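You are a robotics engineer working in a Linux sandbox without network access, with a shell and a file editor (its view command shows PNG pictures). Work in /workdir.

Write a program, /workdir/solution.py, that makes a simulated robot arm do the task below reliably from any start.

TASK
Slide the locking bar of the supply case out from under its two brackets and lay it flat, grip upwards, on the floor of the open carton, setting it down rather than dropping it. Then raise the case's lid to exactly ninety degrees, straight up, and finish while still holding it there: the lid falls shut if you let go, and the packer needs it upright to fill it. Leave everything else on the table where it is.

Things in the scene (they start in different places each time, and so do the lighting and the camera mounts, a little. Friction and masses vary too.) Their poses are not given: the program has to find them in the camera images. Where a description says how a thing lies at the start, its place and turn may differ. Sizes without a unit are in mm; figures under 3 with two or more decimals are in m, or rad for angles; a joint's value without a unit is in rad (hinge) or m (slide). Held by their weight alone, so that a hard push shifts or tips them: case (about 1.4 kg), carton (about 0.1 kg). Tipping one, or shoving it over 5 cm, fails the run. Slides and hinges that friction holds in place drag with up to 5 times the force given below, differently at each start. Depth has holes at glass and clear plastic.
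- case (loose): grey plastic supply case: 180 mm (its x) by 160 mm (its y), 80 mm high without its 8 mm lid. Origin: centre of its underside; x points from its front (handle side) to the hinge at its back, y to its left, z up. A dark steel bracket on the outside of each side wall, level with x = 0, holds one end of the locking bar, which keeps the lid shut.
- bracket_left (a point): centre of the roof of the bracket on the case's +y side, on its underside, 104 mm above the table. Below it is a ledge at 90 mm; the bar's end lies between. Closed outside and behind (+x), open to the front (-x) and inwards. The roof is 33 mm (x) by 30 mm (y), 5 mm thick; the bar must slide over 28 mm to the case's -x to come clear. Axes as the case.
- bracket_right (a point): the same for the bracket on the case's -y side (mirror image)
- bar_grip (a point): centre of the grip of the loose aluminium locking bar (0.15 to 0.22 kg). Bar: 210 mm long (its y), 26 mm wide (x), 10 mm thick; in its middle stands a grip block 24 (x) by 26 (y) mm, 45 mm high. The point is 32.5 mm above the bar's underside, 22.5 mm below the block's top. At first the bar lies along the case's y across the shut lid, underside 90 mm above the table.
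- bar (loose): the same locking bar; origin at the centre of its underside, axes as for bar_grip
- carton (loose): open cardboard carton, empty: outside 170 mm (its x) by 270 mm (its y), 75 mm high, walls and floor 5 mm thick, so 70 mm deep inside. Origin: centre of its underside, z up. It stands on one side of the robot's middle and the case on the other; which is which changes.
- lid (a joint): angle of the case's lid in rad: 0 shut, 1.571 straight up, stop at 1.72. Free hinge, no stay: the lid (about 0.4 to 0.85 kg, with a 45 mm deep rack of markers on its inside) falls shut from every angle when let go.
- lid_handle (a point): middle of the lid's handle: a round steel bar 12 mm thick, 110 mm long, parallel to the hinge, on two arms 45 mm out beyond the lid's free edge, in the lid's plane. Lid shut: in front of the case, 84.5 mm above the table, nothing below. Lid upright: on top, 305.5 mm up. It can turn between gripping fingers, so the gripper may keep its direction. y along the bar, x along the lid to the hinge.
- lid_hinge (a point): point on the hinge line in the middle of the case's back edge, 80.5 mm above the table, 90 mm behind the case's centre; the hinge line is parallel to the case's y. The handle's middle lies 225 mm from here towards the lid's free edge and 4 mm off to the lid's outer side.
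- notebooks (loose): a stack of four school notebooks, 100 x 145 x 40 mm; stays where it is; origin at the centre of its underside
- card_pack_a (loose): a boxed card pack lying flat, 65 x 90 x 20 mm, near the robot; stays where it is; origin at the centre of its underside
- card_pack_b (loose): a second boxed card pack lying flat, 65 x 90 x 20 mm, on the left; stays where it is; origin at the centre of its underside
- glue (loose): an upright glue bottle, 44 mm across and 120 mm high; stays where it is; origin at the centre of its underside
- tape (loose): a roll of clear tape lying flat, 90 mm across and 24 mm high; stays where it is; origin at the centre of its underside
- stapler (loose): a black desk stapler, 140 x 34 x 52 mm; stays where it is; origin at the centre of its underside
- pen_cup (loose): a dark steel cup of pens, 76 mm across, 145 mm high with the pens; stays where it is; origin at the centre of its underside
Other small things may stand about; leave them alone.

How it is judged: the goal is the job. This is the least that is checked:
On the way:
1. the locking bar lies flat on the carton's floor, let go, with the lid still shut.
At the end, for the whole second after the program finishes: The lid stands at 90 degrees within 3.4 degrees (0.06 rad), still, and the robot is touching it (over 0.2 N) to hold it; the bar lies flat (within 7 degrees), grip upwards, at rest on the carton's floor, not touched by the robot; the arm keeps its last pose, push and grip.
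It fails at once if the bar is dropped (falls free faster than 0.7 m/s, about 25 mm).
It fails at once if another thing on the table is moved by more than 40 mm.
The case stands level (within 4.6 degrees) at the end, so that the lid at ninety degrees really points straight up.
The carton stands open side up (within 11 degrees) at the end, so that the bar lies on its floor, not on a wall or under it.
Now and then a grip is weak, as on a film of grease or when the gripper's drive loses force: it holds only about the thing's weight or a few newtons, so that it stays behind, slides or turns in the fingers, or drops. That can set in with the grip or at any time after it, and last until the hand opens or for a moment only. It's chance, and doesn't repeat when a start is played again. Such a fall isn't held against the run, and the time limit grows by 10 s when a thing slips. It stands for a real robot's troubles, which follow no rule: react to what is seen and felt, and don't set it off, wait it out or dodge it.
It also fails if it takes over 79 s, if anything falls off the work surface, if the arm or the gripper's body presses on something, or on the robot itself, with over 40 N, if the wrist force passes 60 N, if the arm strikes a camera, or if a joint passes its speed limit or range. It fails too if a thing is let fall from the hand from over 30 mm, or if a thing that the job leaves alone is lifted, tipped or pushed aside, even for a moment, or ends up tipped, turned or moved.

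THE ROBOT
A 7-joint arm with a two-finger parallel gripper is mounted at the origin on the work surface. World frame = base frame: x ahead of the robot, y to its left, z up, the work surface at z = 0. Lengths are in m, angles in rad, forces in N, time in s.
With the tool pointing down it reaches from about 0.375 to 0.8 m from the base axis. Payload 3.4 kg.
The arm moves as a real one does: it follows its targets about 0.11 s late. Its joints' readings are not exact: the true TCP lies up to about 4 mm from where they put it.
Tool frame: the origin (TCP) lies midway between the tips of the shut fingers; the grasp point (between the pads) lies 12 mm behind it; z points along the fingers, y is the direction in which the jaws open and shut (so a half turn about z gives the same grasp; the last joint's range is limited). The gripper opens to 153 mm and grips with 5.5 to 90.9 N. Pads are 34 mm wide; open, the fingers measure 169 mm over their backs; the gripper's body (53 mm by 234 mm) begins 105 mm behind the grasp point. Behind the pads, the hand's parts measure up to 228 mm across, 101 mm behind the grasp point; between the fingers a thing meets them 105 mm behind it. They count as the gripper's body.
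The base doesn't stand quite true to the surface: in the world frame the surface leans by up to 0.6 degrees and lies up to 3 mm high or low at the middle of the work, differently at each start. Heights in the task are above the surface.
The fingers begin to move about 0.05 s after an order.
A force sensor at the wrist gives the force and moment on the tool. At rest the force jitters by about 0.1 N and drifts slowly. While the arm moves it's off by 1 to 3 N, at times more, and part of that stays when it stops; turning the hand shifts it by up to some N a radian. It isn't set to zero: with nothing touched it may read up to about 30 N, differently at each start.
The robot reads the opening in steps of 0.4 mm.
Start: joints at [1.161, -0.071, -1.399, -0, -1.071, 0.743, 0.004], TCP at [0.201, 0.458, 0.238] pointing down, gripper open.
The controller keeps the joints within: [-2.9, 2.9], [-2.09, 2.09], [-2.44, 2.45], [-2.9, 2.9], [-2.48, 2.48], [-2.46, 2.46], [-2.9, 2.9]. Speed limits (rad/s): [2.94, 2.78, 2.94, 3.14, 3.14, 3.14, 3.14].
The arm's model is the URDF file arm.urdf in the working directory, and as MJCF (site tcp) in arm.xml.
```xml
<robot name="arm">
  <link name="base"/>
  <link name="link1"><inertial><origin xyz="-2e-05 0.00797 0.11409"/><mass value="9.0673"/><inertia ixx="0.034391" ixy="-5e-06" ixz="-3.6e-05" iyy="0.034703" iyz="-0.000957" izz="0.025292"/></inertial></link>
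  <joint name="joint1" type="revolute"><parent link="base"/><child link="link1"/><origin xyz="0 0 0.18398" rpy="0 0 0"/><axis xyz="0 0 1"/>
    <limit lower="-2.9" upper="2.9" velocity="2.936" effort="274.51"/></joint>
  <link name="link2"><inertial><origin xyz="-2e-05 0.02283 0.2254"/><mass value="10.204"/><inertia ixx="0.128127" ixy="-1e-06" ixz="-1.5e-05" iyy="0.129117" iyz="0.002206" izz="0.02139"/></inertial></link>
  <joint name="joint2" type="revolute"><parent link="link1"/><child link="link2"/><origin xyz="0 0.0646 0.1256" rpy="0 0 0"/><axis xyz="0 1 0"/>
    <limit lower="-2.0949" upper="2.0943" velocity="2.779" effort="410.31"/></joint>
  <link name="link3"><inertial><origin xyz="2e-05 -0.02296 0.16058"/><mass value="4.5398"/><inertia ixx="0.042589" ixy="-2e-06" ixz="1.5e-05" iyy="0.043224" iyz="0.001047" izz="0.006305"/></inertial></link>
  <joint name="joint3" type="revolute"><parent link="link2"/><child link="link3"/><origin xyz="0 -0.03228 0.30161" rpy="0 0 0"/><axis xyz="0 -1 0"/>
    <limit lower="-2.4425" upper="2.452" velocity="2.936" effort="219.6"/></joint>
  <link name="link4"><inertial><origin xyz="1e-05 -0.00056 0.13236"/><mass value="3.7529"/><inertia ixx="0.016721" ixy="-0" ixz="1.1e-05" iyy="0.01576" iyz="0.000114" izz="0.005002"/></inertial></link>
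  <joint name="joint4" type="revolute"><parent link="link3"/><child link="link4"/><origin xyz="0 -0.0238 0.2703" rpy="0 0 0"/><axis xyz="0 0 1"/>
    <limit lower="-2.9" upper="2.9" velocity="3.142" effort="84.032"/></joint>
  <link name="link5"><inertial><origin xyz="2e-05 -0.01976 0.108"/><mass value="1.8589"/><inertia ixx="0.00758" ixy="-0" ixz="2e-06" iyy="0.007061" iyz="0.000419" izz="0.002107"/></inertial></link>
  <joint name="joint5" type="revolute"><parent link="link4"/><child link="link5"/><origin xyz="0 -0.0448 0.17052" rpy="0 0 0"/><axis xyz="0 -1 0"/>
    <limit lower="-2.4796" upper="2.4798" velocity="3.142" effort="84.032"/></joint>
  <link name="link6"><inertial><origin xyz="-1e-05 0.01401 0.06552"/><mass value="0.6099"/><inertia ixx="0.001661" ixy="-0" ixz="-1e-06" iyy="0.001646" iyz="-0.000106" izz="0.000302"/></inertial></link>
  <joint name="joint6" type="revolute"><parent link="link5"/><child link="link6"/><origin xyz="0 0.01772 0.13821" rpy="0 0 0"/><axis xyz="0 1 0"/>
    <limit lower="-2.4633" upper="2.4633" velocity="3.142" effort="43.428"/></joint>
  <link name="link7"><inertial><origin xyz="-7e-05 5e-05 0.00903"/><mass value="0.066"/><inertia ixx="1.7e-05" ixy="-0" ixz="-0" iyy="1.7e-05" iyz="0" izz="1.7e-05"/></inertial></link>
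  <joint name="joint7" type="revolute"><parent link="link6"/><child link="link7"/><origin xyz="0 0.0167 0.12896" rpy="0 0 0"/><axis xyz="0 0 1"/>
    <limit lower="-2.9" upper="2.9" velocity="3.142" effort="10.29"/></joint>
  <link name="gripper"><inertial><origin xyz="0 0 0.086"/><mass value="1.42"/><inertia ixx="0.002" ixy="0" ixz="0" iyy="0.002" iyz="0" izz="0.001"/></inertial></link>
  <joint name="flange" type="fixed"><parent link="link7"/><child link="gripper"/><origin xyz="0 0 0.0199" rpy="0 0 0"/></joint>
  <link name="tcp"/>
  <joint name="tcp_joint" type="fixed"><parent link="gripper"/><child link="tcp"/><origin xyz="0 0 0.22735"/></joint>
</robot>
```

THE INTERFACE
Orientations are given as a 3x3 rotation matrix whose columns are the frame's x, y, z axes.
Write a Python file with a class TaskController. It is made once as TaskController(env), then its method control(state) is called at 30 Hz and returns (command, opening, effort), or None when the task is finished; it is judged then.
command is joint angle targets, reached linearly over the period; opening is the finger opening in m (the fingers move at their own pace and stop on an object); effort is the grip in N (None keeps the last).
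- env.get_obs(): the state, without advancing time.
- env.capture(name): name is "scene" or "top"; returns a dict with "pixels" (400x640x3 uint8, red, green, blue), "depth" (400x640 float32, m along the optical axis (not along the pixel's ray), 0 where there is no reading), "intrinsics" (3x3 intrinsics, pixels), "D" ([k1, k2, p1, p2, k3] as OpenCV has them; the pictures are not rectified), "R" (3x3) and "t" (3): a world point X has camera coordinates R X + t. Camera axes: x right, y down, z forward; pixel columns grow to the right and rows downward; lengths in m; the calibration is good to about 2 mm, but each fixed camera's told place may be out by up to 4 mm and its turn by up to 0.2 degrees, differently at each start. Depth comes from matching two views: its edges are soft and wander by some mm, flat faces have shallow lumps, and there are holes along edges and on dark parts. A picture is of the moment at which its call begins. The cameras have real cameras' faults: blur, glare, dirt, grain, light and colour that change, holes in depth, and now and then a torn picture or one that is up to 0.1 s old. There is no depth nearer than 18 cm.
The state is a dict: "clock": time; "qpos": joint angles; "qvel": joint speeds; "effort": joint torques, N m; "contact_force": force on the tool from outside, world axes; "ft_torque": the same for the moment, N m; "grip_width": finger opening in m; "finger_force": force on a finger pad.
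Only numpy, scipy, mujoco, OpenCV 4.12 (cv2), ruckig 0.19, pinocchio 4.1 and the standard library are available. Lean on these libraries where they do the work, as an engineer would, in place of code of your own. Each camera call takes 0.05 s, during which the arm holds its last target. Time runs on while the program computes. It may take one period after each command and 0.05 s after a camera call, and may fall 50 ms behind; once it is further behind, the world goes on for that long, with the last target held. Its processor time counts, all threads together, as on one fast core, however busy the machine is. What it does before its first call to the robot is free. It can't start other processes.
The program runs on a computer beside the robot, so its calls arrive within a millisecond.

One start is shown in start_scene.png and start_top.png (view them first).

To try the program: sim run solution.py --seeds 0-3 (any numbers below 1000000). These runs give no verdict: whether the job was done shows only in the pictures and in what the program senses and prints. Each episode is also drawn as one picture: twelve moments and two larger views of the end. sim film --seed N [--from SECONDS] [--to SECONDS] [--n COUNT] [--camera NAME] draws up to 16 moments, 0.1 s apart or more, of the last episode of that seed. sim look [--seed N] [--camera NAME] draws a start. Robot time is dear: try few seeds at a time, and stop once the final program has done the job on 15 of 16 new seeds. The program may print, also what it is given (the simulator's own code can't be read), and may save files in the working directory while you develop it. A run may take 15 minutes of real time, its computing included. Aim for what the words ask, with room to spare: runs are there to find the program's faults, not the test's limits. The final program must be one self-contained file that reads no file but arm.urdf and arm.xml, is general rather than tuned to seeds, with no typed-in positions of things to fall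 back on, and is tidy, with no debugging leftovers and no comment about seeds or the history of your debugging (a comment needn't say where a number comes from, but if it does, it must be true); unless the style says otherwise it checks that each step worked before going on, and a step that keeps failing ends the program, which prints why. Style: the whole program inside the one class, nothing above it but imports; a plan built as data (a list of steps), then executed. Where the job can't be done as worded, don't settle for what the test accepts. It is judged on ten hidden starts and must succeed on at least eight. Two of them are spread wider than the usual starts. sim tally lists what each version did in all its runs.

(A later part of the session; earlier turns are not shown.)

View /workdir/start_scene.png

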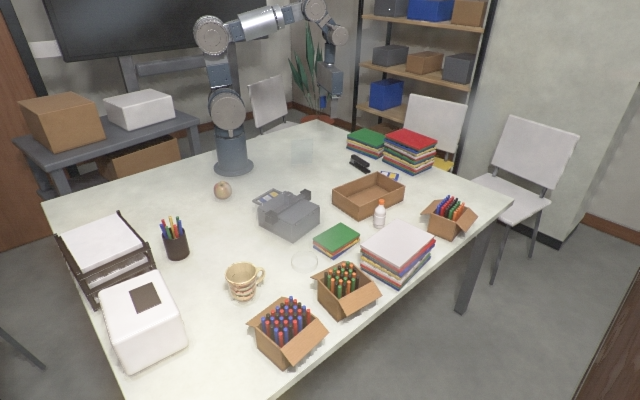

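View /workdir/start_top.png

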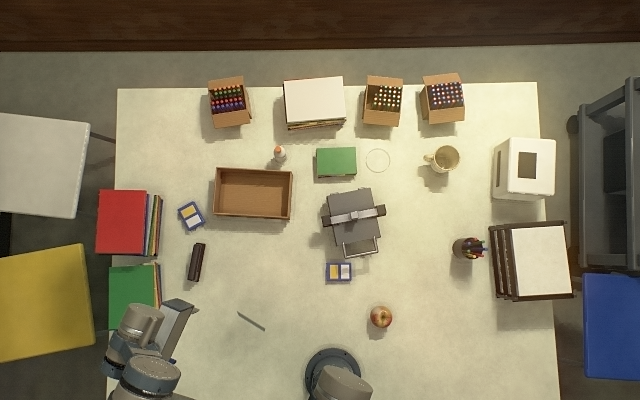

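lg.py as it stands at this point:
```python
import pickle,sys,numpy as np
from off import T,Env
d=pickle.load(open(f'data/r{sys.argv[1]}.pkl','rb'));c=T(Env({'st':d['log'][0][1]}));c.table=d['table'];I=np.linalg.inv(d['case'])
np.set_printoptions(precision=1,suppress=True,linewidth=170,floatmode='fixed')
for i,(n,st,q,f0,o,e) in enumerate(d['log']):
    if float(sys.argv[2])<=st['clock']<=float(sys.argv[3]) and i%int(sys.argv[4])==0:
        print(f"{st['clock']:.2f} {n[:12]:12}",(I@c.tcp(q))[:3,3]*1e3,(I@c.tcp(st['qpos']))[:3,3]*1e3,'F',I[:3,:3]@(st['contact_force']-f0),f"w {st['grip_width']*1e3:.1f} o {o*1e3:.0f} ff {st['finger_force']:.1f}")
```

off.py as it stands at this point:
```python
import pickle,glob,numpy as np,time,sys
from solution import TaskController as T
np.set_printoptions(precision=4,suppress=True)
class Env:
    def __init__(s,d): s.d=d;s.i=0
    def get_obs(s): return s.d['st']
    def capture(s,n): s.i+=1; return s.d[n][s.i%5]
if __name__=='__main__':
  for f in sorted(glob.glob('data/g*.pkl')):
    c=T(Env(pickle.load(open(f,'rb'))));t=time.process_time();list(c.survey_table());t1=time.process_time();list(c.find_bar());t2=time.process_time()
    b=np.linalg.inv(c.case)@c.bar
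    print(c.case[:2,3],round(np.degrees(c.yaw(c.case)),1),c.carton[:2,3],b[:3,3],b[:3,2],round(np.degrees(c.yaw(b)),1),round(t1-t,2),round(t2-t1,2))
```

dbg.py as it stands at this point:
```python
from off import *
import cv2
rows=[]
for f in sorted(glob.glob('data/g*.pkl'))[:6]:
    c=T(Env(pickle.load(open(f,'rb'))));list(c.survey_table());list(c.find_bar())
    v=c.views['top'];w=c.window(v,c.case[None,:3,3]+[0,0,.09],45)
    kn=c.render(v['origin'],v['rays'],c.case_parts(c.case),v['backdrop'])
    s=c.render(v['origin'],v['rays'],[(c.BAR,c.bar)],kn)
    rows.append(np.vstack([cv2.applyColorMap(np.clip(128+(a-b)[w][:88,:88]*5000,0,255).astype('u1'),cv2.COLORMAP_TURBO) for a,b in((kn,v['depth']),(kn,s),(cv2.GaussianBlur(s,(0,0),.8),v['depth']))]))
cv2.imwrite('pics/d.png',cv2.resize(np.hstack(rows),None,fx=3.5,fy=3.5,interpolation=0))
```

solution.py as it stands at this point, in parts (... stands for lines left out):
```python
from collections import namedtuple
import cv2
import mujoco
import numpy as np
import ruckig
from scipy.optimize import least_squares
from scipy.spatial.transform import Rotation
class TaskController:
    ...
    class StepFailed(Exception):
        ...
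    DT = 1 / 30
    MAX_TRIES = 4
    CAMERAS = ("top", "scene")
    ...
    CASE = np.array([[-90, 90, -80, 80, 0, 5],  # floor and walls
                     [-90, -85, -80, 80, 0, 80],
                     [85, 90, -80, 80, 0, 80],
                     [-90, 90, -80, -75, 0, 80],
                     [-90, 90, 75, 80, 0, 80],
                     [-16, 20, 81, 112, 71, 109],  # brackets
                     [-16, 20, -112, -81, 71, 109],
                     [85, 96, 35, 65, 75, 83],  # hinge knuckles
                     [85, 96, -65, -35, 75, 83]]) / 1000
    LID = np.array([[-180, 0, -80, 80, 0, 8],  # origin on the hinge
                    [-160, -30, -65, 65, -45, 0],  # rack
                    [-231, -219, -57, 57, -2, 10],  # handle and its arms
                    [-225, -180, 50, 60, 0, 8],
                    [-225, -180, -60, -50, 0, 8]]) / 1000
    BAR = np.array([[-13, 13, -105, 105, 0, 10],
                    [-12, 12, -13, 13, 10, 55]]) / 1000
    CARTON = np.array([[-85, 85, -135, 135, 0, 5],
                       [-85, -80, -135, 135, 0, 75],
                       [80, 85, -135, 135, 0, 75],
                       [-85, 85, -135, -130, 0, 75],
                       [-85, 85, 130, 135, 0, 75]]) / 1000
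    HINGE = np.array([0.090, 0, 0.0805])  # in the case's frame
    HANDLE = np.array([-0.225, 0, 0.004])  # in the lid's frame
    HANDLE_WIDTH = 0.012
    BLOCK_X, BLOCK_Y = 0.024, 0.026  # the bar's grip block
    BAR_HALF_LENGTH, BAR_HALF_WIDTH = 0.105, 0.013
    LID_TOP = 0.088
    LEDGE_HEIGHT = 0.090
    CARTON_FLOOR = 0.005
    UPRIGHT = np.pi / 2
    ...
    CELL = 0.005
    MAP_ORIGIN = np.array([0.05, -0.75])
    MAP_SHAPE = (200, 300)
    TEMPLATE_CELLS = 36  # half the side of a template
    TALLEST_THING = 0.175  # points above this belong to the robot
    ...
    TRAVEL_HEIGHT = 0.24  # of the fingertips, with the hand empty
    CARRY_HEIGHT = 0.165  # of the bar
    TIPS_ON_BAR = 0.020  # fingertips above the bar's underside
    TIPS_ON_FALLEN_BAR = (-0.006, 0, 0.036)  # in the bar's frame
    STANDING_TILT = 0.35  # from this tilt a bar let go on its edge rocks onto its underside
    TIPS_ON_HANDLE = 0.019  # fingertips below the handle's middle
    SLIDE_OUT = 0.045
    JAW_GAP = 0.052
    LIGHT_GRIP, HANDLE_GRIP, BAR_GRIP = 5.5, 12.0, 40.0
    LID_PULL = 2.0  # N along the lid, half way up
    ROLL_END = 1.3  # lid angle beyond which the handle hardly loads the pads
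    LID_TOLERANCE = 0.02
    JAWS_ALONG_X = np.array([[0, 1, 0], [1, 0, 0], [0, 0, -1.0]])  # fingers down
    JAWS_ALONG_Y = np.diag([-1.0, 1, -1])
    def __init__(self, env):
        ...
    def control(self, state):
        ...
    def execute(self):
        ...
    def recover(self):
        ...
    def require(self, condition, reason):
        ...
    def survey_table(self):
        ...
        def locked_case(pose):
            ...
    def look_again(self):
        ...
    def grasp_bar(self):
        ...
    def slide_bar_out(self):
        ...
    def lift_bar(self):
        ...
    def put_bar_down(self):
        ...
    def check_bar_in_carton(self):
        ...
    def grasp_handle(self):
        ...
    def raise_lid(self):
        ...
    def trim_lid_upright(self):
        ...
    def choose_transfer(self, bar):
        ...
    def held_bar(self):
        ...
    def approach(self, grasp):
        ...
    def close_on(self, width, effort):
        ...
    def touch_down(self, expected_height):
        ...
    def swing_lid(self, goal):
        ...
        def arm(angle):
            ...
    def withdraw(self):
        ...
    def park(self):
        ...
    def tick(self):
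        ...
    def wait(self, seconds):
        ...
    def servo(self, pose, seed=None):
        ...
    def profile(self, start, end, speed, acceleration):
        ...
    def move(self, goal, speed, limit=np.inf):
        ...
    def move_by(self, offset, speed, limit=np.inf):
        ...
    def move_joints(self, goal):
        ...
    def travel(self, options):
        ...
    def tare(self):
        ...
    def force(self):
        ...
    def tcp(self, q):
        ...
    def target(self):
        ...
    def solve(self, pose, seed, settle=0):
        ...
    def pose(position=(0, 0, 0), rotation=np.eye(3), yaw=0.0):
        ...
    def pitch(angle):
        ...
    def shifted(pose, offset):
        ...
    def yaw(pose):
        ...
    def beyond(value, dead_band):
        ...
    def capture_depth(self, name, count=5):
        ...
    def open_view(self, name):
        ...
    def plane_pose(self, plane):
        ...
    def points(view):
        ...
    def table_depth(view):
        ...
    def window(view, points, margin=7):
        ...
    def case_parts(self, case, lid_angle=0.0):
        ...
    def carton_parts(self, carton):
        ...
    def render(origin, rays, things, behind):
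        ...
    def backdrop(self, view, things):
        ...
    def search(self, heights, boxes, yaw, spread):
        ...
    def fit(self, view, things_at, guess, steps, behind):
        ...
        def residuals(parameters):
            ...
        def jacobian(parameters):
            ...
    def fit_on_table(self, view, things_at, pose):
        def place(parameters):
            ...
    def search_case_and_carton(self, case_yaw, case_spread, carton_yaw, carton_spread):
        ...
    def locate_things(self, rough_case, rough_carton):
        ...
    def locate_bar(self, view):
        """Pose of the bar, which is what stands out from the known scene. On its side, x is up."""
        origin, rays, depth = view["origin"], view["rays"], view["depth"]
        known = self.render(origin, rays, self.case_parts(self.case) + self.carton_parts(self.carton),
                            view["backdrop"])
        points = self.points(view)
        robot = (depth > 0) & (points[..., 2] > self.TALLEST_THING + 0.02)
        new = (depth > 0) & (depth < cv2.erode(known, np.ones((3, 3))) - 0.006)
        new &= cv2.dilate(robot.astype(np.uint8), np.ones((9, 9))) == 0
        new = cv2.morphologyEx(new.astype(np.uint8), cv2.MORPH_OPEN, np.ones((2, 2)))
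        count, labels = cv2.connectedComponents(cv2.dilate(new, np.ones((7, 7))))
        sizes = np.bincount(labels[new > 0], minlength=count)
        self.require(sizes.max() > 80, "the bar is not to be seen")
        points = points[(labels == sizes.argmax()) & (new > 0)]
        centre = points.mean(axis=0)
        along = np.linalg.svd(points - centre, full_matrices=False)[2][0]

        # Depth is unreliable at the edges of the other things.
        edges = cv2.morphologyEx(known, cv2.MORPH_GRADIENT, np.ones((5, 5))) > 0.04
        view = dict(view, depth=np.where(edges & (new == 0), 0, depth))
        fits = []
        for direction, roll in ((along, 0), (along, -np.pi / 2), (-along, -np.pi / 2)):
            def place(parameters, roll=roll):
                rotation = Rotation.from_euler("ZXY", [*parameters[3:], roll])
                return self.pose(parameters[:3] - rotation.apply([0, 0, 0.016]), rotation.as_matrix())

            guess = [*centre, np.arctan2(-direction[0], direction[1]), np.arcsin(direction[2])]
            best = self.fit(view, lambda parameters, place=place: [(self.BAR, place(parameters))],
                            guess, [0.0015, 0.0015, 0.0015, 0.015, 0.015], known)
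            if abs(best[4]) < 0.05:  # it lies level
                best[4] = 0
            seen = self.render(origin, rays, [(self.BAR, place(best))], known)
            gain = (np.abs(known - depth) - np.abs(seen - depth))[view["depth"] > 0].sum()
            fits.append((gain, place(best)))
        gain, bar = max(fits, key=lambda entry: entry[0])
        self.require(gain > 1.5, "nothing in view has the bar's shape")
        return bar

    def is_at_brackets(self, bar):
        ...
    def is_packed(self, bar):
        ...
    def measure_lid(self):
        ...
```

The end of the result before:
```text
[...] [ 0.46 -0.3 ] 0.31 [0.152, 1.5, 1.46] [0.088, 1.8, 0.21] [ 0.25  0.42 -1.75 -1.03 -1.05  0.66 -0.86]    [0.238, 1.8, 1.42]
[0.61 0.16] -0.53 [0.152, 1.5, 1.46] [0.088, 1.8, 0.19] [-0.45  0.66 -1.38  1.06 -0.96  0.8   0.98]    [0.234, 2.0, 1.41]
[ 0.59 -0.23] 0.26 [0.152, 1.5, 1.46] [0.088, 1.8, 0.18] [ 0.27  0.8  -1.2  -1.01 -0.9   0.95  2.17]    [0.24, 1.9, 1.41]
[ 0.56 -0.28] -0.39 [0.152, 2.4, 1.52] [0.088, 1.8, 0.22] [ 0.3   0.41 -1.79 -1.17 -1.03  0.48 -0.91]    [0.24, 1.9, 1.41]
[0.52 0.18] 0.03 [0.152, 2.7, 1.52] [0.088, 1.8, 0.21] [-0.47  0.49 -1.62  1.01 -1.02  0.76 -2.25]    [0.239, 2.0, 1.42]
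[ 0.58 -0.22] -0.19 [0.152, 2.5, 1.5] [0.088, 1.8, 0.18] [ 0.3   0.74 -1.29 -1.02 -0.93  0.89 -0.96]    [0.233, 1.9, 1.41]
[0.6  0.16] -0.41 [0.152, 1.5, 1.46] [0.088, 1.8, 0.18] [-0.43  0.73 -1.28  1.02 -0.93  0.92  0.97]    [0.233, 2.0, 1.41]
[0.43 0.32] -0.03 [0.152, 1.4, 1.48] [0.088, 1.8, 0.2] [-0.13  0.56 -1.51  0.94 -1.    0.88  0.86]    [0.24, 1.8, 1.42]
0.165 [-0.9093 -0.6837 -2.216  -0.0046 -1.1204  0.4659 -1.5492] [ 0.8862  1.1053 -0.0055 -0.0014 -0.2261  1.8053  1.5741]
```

```bash
cd /workdir; cat solution.py tail.py > dev.py; sim run dev.py --seeds 3-10 | grep -v drawn
```

```text
seed 3: ran (36.48 s, 1.18 s of it while the program computed)
  peaks (forces smoothed over 0.04 s; joint_speed as a share of its limit): {'wrist_N': 10.31, 'joint_speed': 0.49}
  printed:
    bar in carton frame [-0.0059  0.0007  0.0042] ez [0. 0. 1.] ey [ 0.0181 -0.9998  0.    ]
    lid slide,seen [-0.0004  1.5551] felt 1.5682 hand z 0.2961 w 0.01176
    Done after 35.2 s, lid at 89.5 degrees.
    WEAK (7.0, 'slide_bar_out') (17.7, 'put_bar_down') 321
    survey_table@0.0 grasp_bar@1.4 slide_bar_out@7.0 lift_bar@8.9 put_bar_down@10.7 check_bar_in_carton@19.7 grasp_handle@22.2 raise_lid@28.4 trim_lid_upright@34.5
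    tag 2601 case [0.5807 0.2601] -0.17 carton [ 0.5829 -0.2799] -0.2
seed 4: ran (36.51 s, 1.34 s of it while the program computed)
  peaks (forces smoothed over 0.04 s; joint_speed as a share of its limit): {'wrist_N': 6.69, 'joint_speed': 0.49}
  printed:
    bar in carton frame [-0.0067  0.0007  0.0047] ez [0. 0. 1.] ey [-0.0204 -0.9998  0.    ]
    lid slide,seen [-0.004   1.5827] felt 1.588 hand z 0.2845 w 0.010976
    Done after 35.2 s, lid at 90.8 degrees.
    survey_table@0.0 grasp_bar@1.5 slide_bar_out@7.2 lift_bar@9.0 put_bar_down@10.8 check_bar_in_carton@18.7 grasp_handle@21.2 raise_lid@28.4 trim_lid_upright@34.6
    tag 3058 case [0.4621 0.3058] 0.04 carton [ 0.6249 -0.2626] -0.18
seed 5: ran (37.03 s, 1.46 s of it while the program computed)
  peaks (forces smoothed over 0.04 s; joint_speed as a share of its limit): {'wrist_N': 6.67, 'joint_speed': 0.49}
  printed:
    bar in carton frame [ 0.0006 -0.0031  0.0022] ez [0. 0. 1.] ey [-0.0075 -1.      0.    ]
    lid slide,seen [0.0009 1.5648] felt 1.5664 hand z 0.296 w 0.01176
    Done after 35.7 s, lid at 89.7 degrees.
    survey_table@0.0 grasp_bar@1.7 slide_bar_out@7.7 lift_bar@9.5 put_bar_down@11.3 check_bar_in_carton@19.5 grasp_handle@22.1 raise_lid@28.9 trim_lid_upright@35.1
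    tag 2314 case [ 0.5946 -0.2314] 0.25 carton [0.5438 0.3252] -0.26
seed 6: ran (36.1 s, 1.57 s of it while the program computed)
  peaks (forces smoothed over 0.04 s; joint_speed as a share of its limit): {'wrist_N': 7.82, 'joint_speed': 0.48}
  printed:
    bar in carton frame [-0.003   0.004   0.0039] ez [0. 0. 1.] ey [ 0.0092 -1.      0.    ]
    lid slide,seen [0.0013 1.5529] felt 1.5622 hand z 0.2962 w 0.01176
    Done after 34.8 s, lid at 89.2 degrees.
    survey_table@0.0 grasp_bar@1.7 slide_bar_out@7.3 lift_bar@9.0 put_bar_down@10.8 check_bar_in_carton@18.9 grasp_handle@21.6 raise_lid@28.0 trim_lid_upright@34.1
    tag 1560 case [0.6098 0.156 ] -0.53 carton [ 0.4956 -0.2469] -0.1
seed 7: ran (35.25 s, 1.38 s of it while the program computed)
  peaks (forces smoothed over 0.04 s; joint_speed as a share of its limit): {'wrist_N': 9.9, 'joint_speed': 0.48}
  printed:
    bar in carton frame [-0.0025 -0.0014  0.0051] ez [0. 0. 1.] ey [0.0227 0.9997 0.    ]
    lid slide,seen [0.     1.5706] felt 1.567 hand z 0.2958 w 0.01176
    Done after 34.0 s, lid at 89.9 degrees.
    survey_table@0.0 grasp_bar@1.6 slide_bar_out@7.7 lift_bar@9.5 put_bar_down@11.3 check_bar_in_carton@18.9 grasp_handle@21.4 raise_lid@27.2 trim_lid_upright@33.3
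    tag 2786 case [ 0.5558 -0.2786] -0.39 carton [0.5123 0.1463] 0.18
seed 8: ran (35.28 s, 1.21 s of it while the program computed)
  peaks (forces smoothed over 0.04 s; joint_speed as a share of its limit): {'wrist_N': 10.3, 'joint_speed': 0.48}
  printed:
    bar in carton frame [0.0004 0.0033 0.0049] ez [0. 0. 1.] ey [ 0.008 -1.     0.   ]
    lid slide,seen [0.     1.5588] felt 1.5656 hand z 0.2959 w 0.01176
    Done after 34.0 s, lid at 89.5 degrees.
    survey_table@0.0 grasp_bar@1.5 slide_bar_out@7.3 lift_bar@9.2 put_bar_down@11.0 check_bar_in_carton@18.7 grasp_handle@21.1 raise_lid@27.2 trim_lid_upright@33.3
    tag 1801 case [0.5249 0.1801] 0.03 carton [ 0.5768 -0.1924] -0.08
seed 9: ran (37.83 s, 1.87 s of it while the program computed)
  peaks (forces smoothed over 0.04 s; joint_speed as a share of its limit): {'wrist_N': 8.47, 'joint_speed': 0.49}
  printed:
    20.8 s, check_bar_in_carton: nothing in view has the bar's shape
    bar in carton frame [-0.0011 -0.002   0.0022] ez [0. 0. 1.] ey [0.0077 1.     0.    ]
    bar in carton frame [-0.0017 -0.0024  0.0021] ez [0. 0. 1.] ey [0.0206 0.9998 0.    ]
    lid slide,seen [0.0019 1.5643] felt 1.5587 hand z 0.2959 w 0.01176
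    Done after 36.5 s, lid at 89.5 degrees.
    survey_table@0.0 grasp_bar@1.5 slide_bar_out@7.5 lift_bar@9.3 put_bar_down@11.1 check_bar_in_carton@18.9 look_again@22.1 check_bar_in_carton@23.1 grasp_handle@23.8 raise_lid@29.8 trim_lid_upright@35.9
    tag 2242 case [ 0.5832 -0.2242] -0.19 carton [0.638 0.222] 0.24
seed 10: ran (35.84 s, 1.41 s of it while the program computed)
  peaks (forces smoothed over 0.04 s; joint_speed as a share of its limit): {'wrist_N': 5.09, 'joint_speed': 0.49}
  printed:
    bar in carton frame [-0.0007  0.006   0.0042] ez [0. 0. 1.] ey [0.004 1.    0.   ]
    lid slide,seen [-0.0003  1.5669] felt 1.5717 hand z 0.2956 w 0.01176
    Done after 34.5 s, lid at 89.9 degrees.
    survey_table@0.0 grasp_bar@1.6 slide_bar_out@7.2 lift_bar@9.0 put_bar_down@10.7 check_bar_in_carton@18.8 grasp_handle@21.4 raise_lid@27.8 trim_lid_upright@33.9
    tag 1567 case [0.5978 0.1567] -0.41 carton [ 0.635  -0.3303] 0.18
8 run
```

```bash
cd /workdir; python3 lg.py 2601 6.5 19 10; cat > dbg.py <<'E'
from off import *
import cv2
d=pickle.load(open(f'data/r{sys.argv[1]}.pkl','rb'));c=T(Env({'st':d['log'][0][1]}));c.views=d['views'];c.case=d['case'];c.carton=d['carton'];v=c.views['top']
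rows=[]
for cur,n,dep,fr in d['caps'][2:]:
    if n!='top': continue
    v['depth']=dep
    kn=c.render(v['origin'],v['rays'],c.case_parts(c.case)+c.carton_parts(c.carton),v['backdrop'])
    im=cv2.applyColorMap(np.clip(128+(kn-dep)*5000,0,255).astype('u1'),cv2.COLORMAP_TURBO);im[dep==0]=0
    rows.append(np.hstack([fr['pixels'][...,::-1],im]))
    try: print(c.locate_bar(v)[:3,3])
    except T.StepFailed as e: print(e)
cv2.imwrite('pics/d.png',cv2.resize(np.vstack(rows),None,fx=1.3,fy=1.3))
E
python3 dbg.py 2242
```

View /workdir/pics/d.png

```text
6.73 grasp_bar    [  1.6   0.4 110.0] [  1.6   0.5 110.0] F [-0.2  0.2 -0.0] w 23.9 o 0 ff 39.1
7.07 slide_bar_ou [  1.6   0.4 110.0] [  1.6   0.4 110.0] F [ 0.1 -0.0  0.0] w 23.9 o 0 ff 19.2
7.40 slide_bar_ou [  1.6   0.4 111.5] [  2.0   0.7 110.8] F [-0.2  0.1 -2.0] w 23.9 o 0 ff 19.2
7.73 slide_bar_ou [ -4.3   0.4 111.5] [  1.0   0.1 112.1] F [ 0.5 -0.4 -1.4] w 23.9 o 0 ff 19.2
8.07 slide_bar_ou [-21.1   0.4 111.5] [-14.7   0.2 111.5] F [ 0.3  0.1 -1.6] w 23.9 o 0 ff 19.2
8.40 slide_bar_ou [-37.9   0.4 111.5] [-31.2   0.6 111.6] F [-0.2 -1.2 -1.1] w 23.9 o 0 ff 19.2
8.73 slide_bar_ou [-45.2   0.5 111.5] [-44.9   0.6 111.6] F [-0.5  0.2 -2.1] w 23.9 o 0 ff 19.2
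9.07 lift_bar     [-45.2   0.5 113.1] [-45.3   0.6 111.6] F [-0.1  0.5 -1.9] w 23.9 o 0 ff 19.2
9.40 lift_bar     [-45.2   0.4 125.3] [-45.3   0.5 119.4] F [-0.4 -0.2 -1.4] w 23.9 o 0 ff 19.2
9.73 lift_bar     [-45.2   0.5 136.0] [-45.0   0.6 133.1] F [ 0.2 -0.4 -1.3] w 23.9 o 0 ff 19.2
10.07 lift_bar     [-45.2   0.4 140.1] [-45.2   0.4 136.7] F [ 0.2  0.5 -1.8] w 23.9 o 0 ff 19.2
10.40 lift_bar     [-45.2   0.4 178.3] [-45.4   0.1 162.0] F [-0.4  0.9 -2.6] w 23.9 o 0 ff 19.2
10.73 put_bar_down [-43.9  -1.0 185.0] [-44.3   0.9 186.4] F [ 0.5  0.2 -2.2] w 23.9 o 0 ff 19.2
11.07 put_bar_down [ 16.4 -83.1 185.9] [-20.7 -31.5 184.3] F [-1.3  3.6 -2.8] w 23.9 o 0 ff 19.2
11.40 put_bar_down [ 100.5 -320.5  188.2] [  73.6 -207.3  186.3] F [ 1.3  3.4 -5.2] w 23.9 o 0 ff 19.2
11.73 put_bar_down [  98.1 -504.2  189.8] [ 103.3 -452.9  188.2] F [ 1.4 -0.8 -3.4] w 23.9 o 0 ff 19.2
12.07 put_bar_down [  93.1 -531.8  190.0] [  91.6 -534.1  189.1] F [-0.5 -1.7 -1.9] w 23.9 o 0 ff 19.2
12.40 put_bar_down [  93.1 -531.8  189.4] [  93.3 -529.6  189.4] F [ 0.2 -0.3  0.1] w 23.9 o 0 ff 19.2
12.73 put_bar_down [  93.1 -531.8  160.5] [  94.5 -531.6  178.4] F [0.7 0.9 0.5] w 23.9 o 0 ff 19.2
13.07 put_bar_down [  93.1 -531.8  120.5] [  92.4 -531.5  135.8] F [ 0.2 -0.3  0.1] w 23.9 o 0 ff 19.2
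13.40 put_bar_down [  93.1 -531.8   80.6] [  93.0 -532.0   96.6] F [-0.7 -0.9  0.9] w 23.9 o 0 ff 19.2
13.73 put_bar_down [  93.1 -531.8   65.0] [  91.8 -531.8   65.1] F [-0.1 -0.7 -1.0] w 23.9 o 0 ff 19.2
14.07 put_bar_down [  93.1 -531.8   64.3] [  93.2 -531.9   65.0] F [-0.0  0.1 -0.1] w 23.9 o 0 ff 19.2
14.40 put_bar_down [  93.1 -531.8   57.7] [  93.8 -532.1   61.6] F [ 0.5 -0.3 -0.1] w 23.9 o 0 ff 19.2
14.73 put_bar_down [  93.1 -531.8   51.0] [  93.1 -531.8   53.7] F [-0.1  0.3  0.2] w 23.9 o 0 ff 19.2
15.07 put_bar_down [  93.1 -531.8   44.3] [  93.1 -531.8   47.0] F [ 0.1 -0.8 -0.5] w 23.9 o 0 ff 19.2
15.40 put_bar_down [  93.1 -531.8   37.7] [  93.1 -531.9   40.4] F [ 0.5  0.4 -0.6] w 23.9 o 0 ff 19.2
15.73 put_bar_down [  93.1 -531.8   31.0] [  93.1 -531.8   33.7] F [ 1.2 -0.3 -0.2] w 23.9 o 0 ff 19.2
16.07 put_bar_down [  93.1 -531.8   27.5] [  92.9 -531.8   28.5] F [-0.0 -0.2 -0.8] w 23.9 o 0 ff 19.2
16.40 put_bar_down [  93.1 -531.8   24.9] [  93.1 -531.9   26.0] F [-0.0 -0.6 -0.1] w 23.9 o 0 ff 19.2
16.73 put_bar_down [  93.1 -531.8   22.2] [  93.0 -531.8   23.5] F [-0.6 -0.3  3.1] w 23.9 o 0 ff 19.2
17.07 put_bar_down [  93.1 -531.8   19.5] [  93.1 -531.9   20.7] F [-0.9  0.2  3.5] w 23.9 o 0 ff 19.2
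17.40 put_bar_down [  93.1 -531.8   16.9] [  93.1 -531.9   18.0] F [-0.9 -0.1  2.9] w 23.9 o 0 ff 19.2
17.73 put_bar_down [  93.1 -531.8   15.6] [  93.0 -531.8   15.4] F [-1.4  0.2  8.6] w 23.9 o 0 ff 20.3
18.07 put_bar_down [  93.1 -531.8   15.6] [  93.2 -531.9   15.2] F [ 0.5 -0.5  1.5] w 29.0 o 52 ff 0.0
18.40 put_bar_down [  93.1 -531.8   16.0] [  93.3 -531.9   15.2] F [ 0.6 -0.1  1.5] w 52.1 o 52 ff 0.0
18.73 put_bar_down [  93.1 -531.8   68.7] [  90.3 -530.8   33.6] F [ 0.9  0.9 -1.8] w 52.1 o 52 ff 0.0
nothing in view has the bar's shape
[0.6373 0.2196 0.0022]
[0.6369 0.2193 0.0021]
```

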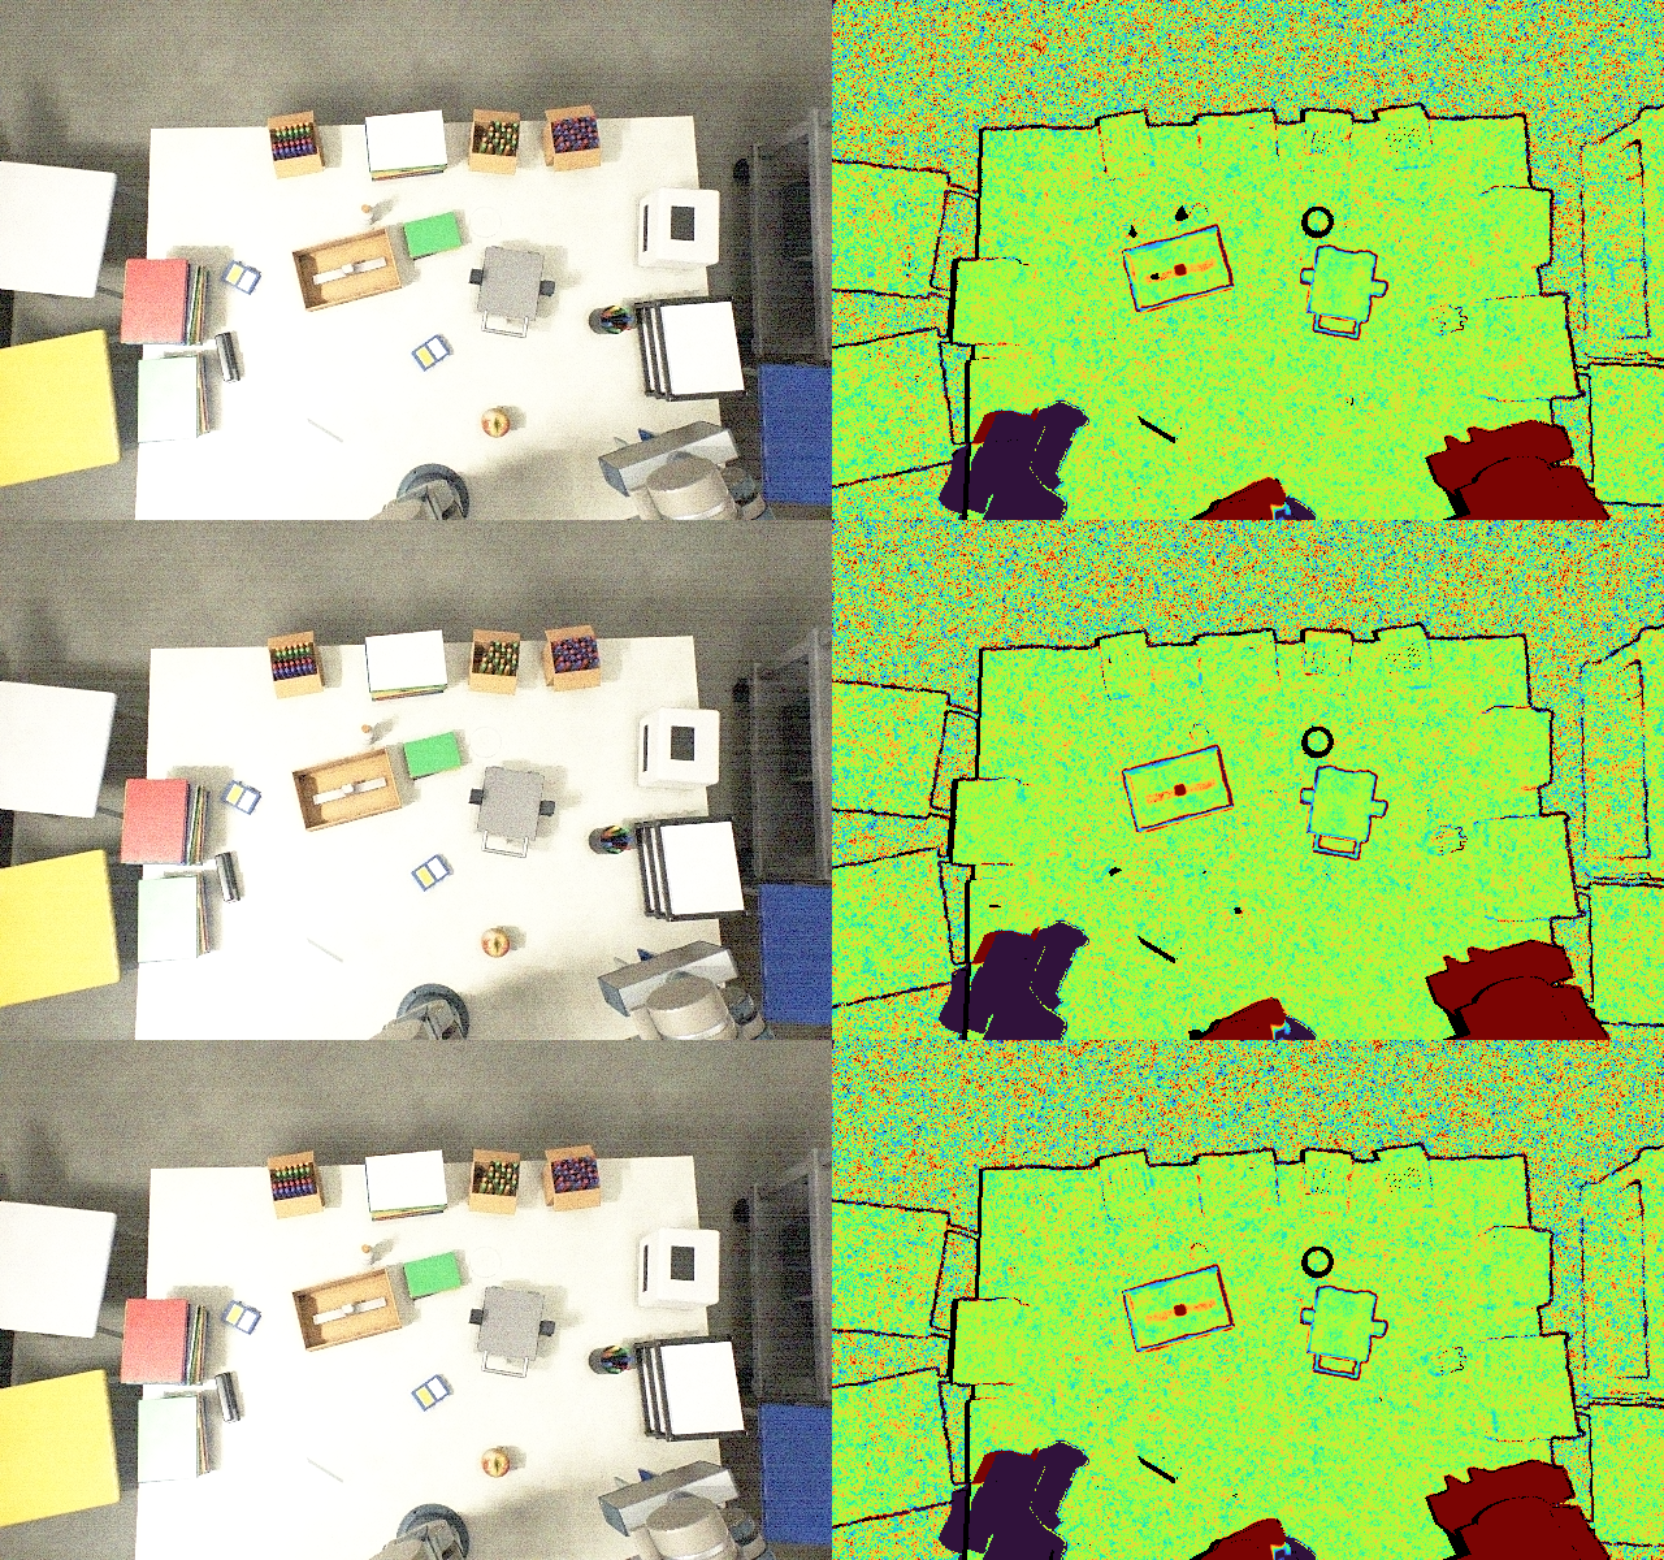

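```bash
cd /workdir; python3 - <<'E'
s=open('solution.py').read()
a=s.index('        new = (depth > 0) & (depth <');b=s.index('        centre = points.mean')
s=s[:a]+'''        rise = cv2.erode(known, np.ones((3, 3))) - depth
        new = (depth > 0) & (points[..., 2] > 0.005) & (rise > 0.005)
        new &= cv2.dilate(robot.astype(np.uint8), np.ones((9, 9))) == 0
        new = cv2.morphologyEx(new.astype(np.uint8), cv2.MORPH_OPEN, np.ones((2, 2))) > 0
        count, labels = cv2.connectedComponents(cv2.dilate(new.astype(np.uint8), np.ones((7, 7))))
        volumes = np.bincount(labels[new], np.clip(rise[new], 0, 0.05), minlength=count)
        points = points[(labels == volumes.argmax()) & new]
        self.require(len(points) > 80, "the bar is not to be seen")
'''+s[b:]
s=s.replace("np.where(edges & (new == 0), 0, depth)","np.where(edges & ~new, 0, depth)").replace("count=5","count=7")
open('solution.py','w').write(s)
E
cat > replay.py <<'E'
from off import *
for f in sorted(glob.glob('data/r*.pkl')):
  d=pickle.load(open(f,'rb'));c=T(Env({'st':d['log'][0][1]}));c.views=d['views'];v=c.views['top']
  errs=[];se=c.search
  def s2(*a): r=se(*a);errs.append(round(float(r[1]),2));return r
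  c.search=s2
  for cur,n,dep,fr in d['caps']:
    if n!='top': continue
    v['depth']=dep;errs.clear()
    try:
        c.locate_things(*c.search_case_and_carton(c.yaw(d['case']),.4,c.yaw(d['carton']),.6));b=np.linalg.inv(c.case if cur=='survey_table' else c.carton)@c.bar
        print(f[5:10],cur[:6],b[:3,3],round(b[0,1],3),c.is_at_brackets(c.bar),c.is_packed(c.bar),errs)
    except T.StepFailed as e: print(f,e)
E
OPENBLAS_NUM_THREADS=1 python3 replay.py
cat > inj.py <<'E'
_Dev = TaskController
class TaskController(_Dev):
    t0=None; done=False; mode=None
    def inject(s,st,r):
        if s.done: return r
        if s.mode is None and s.case is not None:
            s.mode=MODES.get(round(abs(s.case[1,3])*100),'none'); print('inject',s.mode)
        go=False
        if s.mode=='transit': go=s.cur=='put_bar_down' and abs(s.target()[1,3])<0.13
        if s.mode=='late': go=s.cur=='put_bar_down' and np.linalg.norm((s.target()-s.carton)[:2,3])<0.10
        if s.mode=='lift': go=s.cur=='lift_bar' and s.target()[2,3]>0.17
        if s.mode=='lid': go=s.cur=='raise_lid' and s.lid_angle and s.lid_angle>0.6
        if go and s.t0 is None: s.t0=st['clock']
        if s.t0 is not None:
            if st['clock']-s.t0<0.45: return r[0],0.05,r[2]
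            s.done=True
        return r
MODES={26:'transit',31:'late',23:'lift',28:'lid'}
E
cat solution.py tail.py inj.py > devi.py;  sim run devi.py --seeds 3,4,5,7
```

```text
r1560 survey [ 0.0001 -0.0019  0.0889] 0.007 True False [0.02, 0.12]
r1560 check_ [-0.003   0.004   0.0039] 0.01 False True [0.02, 0.19]
r1567 survey [ 0.0013 -0.0009  0.0902] -0.014 True False [0.02, 0.13]
r1567 check_ [-0.0007  0.0061  0.0043] 0.003 False True [0.02, 0.21]
r1777 survey [ 0.0016 -0.0005  0.0902] -0.017 True False [0.03, 0.09]
r1777 check_ [-0.0013  0.005   0.0048] -0.002 False True [0.02, 0.17]
r1801 survey [0.0013 0.0009 0.0897] 0.014 True False [0.02, 0.11]
r1801 check_ [0.0003 0.0033 0.0048] 0.011 False True [0.02, 0.19]
r2242 survey [-0.0011  0.0002  0.0895] 0.027 True False [0.02, 0.1]
r2242 check_ [-0.2812  0.5896  0.0502] -0.383 False False [0.02, 0.15]
r2242 look_a [-0.2817  0.5893  0.0478] -0.399 False False [0.02, 0.15]
r2242 check_ [-0.2809  0.5925  0.0511] -0.366 False False [0.02, 0.16]
r2314 survey [-0.     -0.0006  0.0895] 0.011 True False [0.03, 0.11]
r2314 check_ [-0.4105  0.3103  0.0454] -0.631 False False [0.02, 0.17]
r2601 survey [0.0018 0.0001 0.0876] -0.023 True False [0.02, 0.1]
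r2601 check_ [-0.0059  0.0006  0.0042] 0.014 False True [0.02, 0.16]
r2651 survey [ 0.0009 -0.0012  0.0893] 0.004 True False [0.03, 0.11]
r2651 check_ [-0.0017  0.0056  0.004 ] 0.006 False True [0.02, 0.17]
r2786 survey [ 0.0022 -0.0006  0.0887] -0.033 True False [0.02, 0.12]
r2786 check_ [-0.0025 -0.0015  0.0051] 0.021 False True [0.02, 0.21]
r2990 survey [0.0012 0.0004 0.0901] -0.029 True False [0.03, 0.09]
r2990 check_ [-0.0022 -0.0029  0.0041] 0.008 False True [0.02, 0.18]
r3058 survey [0.0008 0.0015 0.0882] 0.012 True False [0.03, 0.1]
r3058 check_ [-0.0067  0.0006  0.0047] -0.021 False True [0.02, 0.16]
seed 3: ran (49.3 s, 1.68 s of it while the program computed)
  peaks (forces smoothed over 0.04 s; joint_speed as a share of its limit): {'wrist_N': 5.75, 'joint_speed': 0.49}
  printed:
    inject transit
    12.3 s, put_bar_down: it slipped out of the fingers
    bar in carton frame [-0.0105  0.2987  0.0005] ez [0. 0. 1.] ey [-0.0222 -0.9998  0.    ]
    bar in carton frame [-0.001  -0.0023  0.0039] ez [0. 0. 1.] ey [ 0.0102 -0.9999  0.    ]
    lid slide,seen [-0.0006  1.5608] felt 1.5709 hand z 0.296 w 0.01176
    Done after 48.0 s, lid at 89.7 degrees.
    WEAK (11.5, 'put_bar_down') (12.3, 'put_bar_down') 24
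    survey_table@0.0 grasp_bar@1.7 slide_bar_out@7.3 lift_bar@9.2 put_bar_down@10.9 look_again@13.3 grasp_bar@16.0 lift_bar@22.7 put_bar_down@25.0 check_bar_in_carton@32.5 grasp_handle@35.1 raise_lid@41.1 trim_lid_upright@47.2
    tag 2600 case [0.5805 0.26  ] -0.17 carton [ 0.5829 -0.28  ] -0.2
seed 4: ran (32.29 s, 1.61 s of it while the program computed)
  peaks (forces smoothed over 0.04 s; joint_speed as a share of its limit): {'wrist_N': 6.44, 'joint_speed': 0.49}
  printed:
    inject late
    12.7 s, put_bar_down: it slipped out of the fingers
    bar in carton frame [0.0128 0.0012 0.0045] ez [0. 0. 1.] ey [-0.0309 -0.9995  0.    ]
    bar in carton frame [0.0131 0.0013 0.0046] ez [0. 0. 1.] ey [-0.0266 -0.9996  0.    ]
    lid slide,seen [-0.0043  1.5884] felt 1.5888 hand z 0.2847 w 0.010976
    Done after 31.0 s, lid at 91.0 degrees.
    WEAK (12.0, 'put_bar_down') (12.6, 'put_bar_down') 20
    survey_table@0.0 grasp_bar@1.7 slide_bar_out@7.3 lift_bar@9.2 put_bar_down@10.9 look_again@13.7 check_bar_in_carton@16.3 grasp_handle@17.1 raise_lid@24.1 trim_lid_upright@30.2
    tag 3055 case [0.4619 0.3055] 0.04 carton [ 0.6254 -0.2623] -0.18
seed 5: ran (47.23 s, 3.0 s of it while the program computed)
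  peaks (forces smoothed over 0.04 s; joint_speed as a share of its limit): {'wrist_N': 8.49, 'joint_speed': 0.49}
  printed:
    inject lift
    13.1 s, put_bar_down: it slipped out of the fingers
    bar in carton frame [ 0.1714 -0.5973  0.0511] ez [ 0.2008 -0.3815  0.9023] ey [-0.4202  0.7985  0.4311]
    20.1 s, grasp_bar: something is under the fingers
    22.9 s, look_again: nothing in view has the bar's shape
    bar in carton frame [ 0.1459 -0.553   0.0876] ez [0. 0. 1.] ey [-0.4649  0.8854  0.    ]
    bar in carton frame [-0.4124  0.3125  0.0462] ez [-0.5331  0.3217  0.7825] ey [-0.6699  0.4043 -0.6227]
    42.4 s, check_bar_in_carton: the bar does not lie grip upwards on the carton's floor
    43.5 s, grasp_bar: the pose is out of reach
    bar in carton frame [-0.4125  0.3119  0.047 ] ez [-0.5286  0.32    0.7862] ey [-0.6726  0.4072 -0.618 ]
    44.0 s, grasp_bar: the pose is out of reach
    bar in carton frame [-0.4108  0.3109  0.0467] ez [-0.5448  0.352   0.7611] ey [-0.6393  0.413  -0.6486]
    45.2 s, grasp_bar: the pose is out of reach
    Giving up: grasp_bar failed 4 times.
    WEAK (11.1, 'lift_bar') (13.1, 'put_bar_down') 61
    survey_table@0.0 grasp_bar@1.8 slide_bar_out@7.8 lift_bar@9.6 put_bar_down@11.4 look_again@14.1 grasp_bar@16.8 look_again@21.4 look_again@24.0 grasp_bar@24.7 lift_bar@30.2 put_bar_down@31.9 check_bar_in_carton@40.3 grasp_bar@43.5 look_again@43.9 grasp_bar@44.6 look_again@45.0 grasp_bar@45.9
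    tag 2312 case [ 0.5945 -0.2312] 0.26 carton [0.5434 0.3256] -0.26
seed 7: ran (47.52 s, 1.8 s of it while the program computed)
  peaks (forces smoothed over 0.04 s; joint_speed as a share of its limit): {'wrist_N': 6.5, 'joint_speed': 0.48}
  printed:
    inject lid
    bar in carton frame [-0.0026 -0.0011  0.0038] ez [0. 0. 1.] ey [0.0131 0.9999 0.    ]
    30.8 s, raise_lid: it slipped out of the fingers
    bar in carton frame [-0.0026 -0.0008  0.0045] ez [0. 0. 1.] ey [0.0174 0.9998 0.    ]
    lid slide,seen [-0.0003  1.5778] felt 1.5696 hand z 0.2962 w 0.01176
    Done after 46.2 s, lid at 90.2 degrees.
    WEAK (30.1, 'raise_lid') (30.7, 'raise_lid') 21
    survey_table@0.0 grasp_bar@1.9 slide_bar_out@8.0 lift_bar@9.8 put_bar_down@11.6 check_bar_in_carton@19.2 grasp_handle@21.8 raise_lid@27.6 check_bar_in_carton@31.4 grasp_handle@33.4 raise_lid@39.3 trim_lid_upright@45.5
    tag 2783 case [ 0.5556 -0.2783] -0.39 carton [0.5122 0.1462] 0.18
seed 3 drawn, picture: /workdir/pics/film_28_3.png
seed 4 drawn, picture: /workdir/pics/film_28_4.png
seed 5 drawn, picture: /workdir/pics/film_28_5.png
seed 7 drawn, picture: /workdir/pics/film_28_7.png
4 run
```

```bash
cd /workdir; python3 dbg.py 2312; python3 - <<'E'
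import cv2
im=cv2.imread('/workdir/pics/d.png');h=520
import numpy as np
print(im.shape)
R=[np.hstack([im[i*h+200:i*h+440,420:700],im[i*h+200:i*h+440,1252:1532]]) for i in range(3)]
cv2.imwrite('/workdir/pics/e.png',np.vstack([cv2.resize(np.hstack([np.vstack([r[:,:280],r[:,280:]]) for r in R]),(1664,950)),im[3*h:4*h]]))
E
sim film --seed 5 --from 10.8 --to 24 --n 12
```

View /workdir/pics/e.png

```text
[ 0.5571 -0.296   0.0511]
nothing in view has the bar's shape
[ 0.5435 -0.2464  0.0874]
[0.2247 0.7329 0.0462]
[0.2248 0.7321 0.0467]
[0.2242 0.7317 0.0472]
(3120, 1664, 3)
picture: /workdir/pics/part_0_5.png
```

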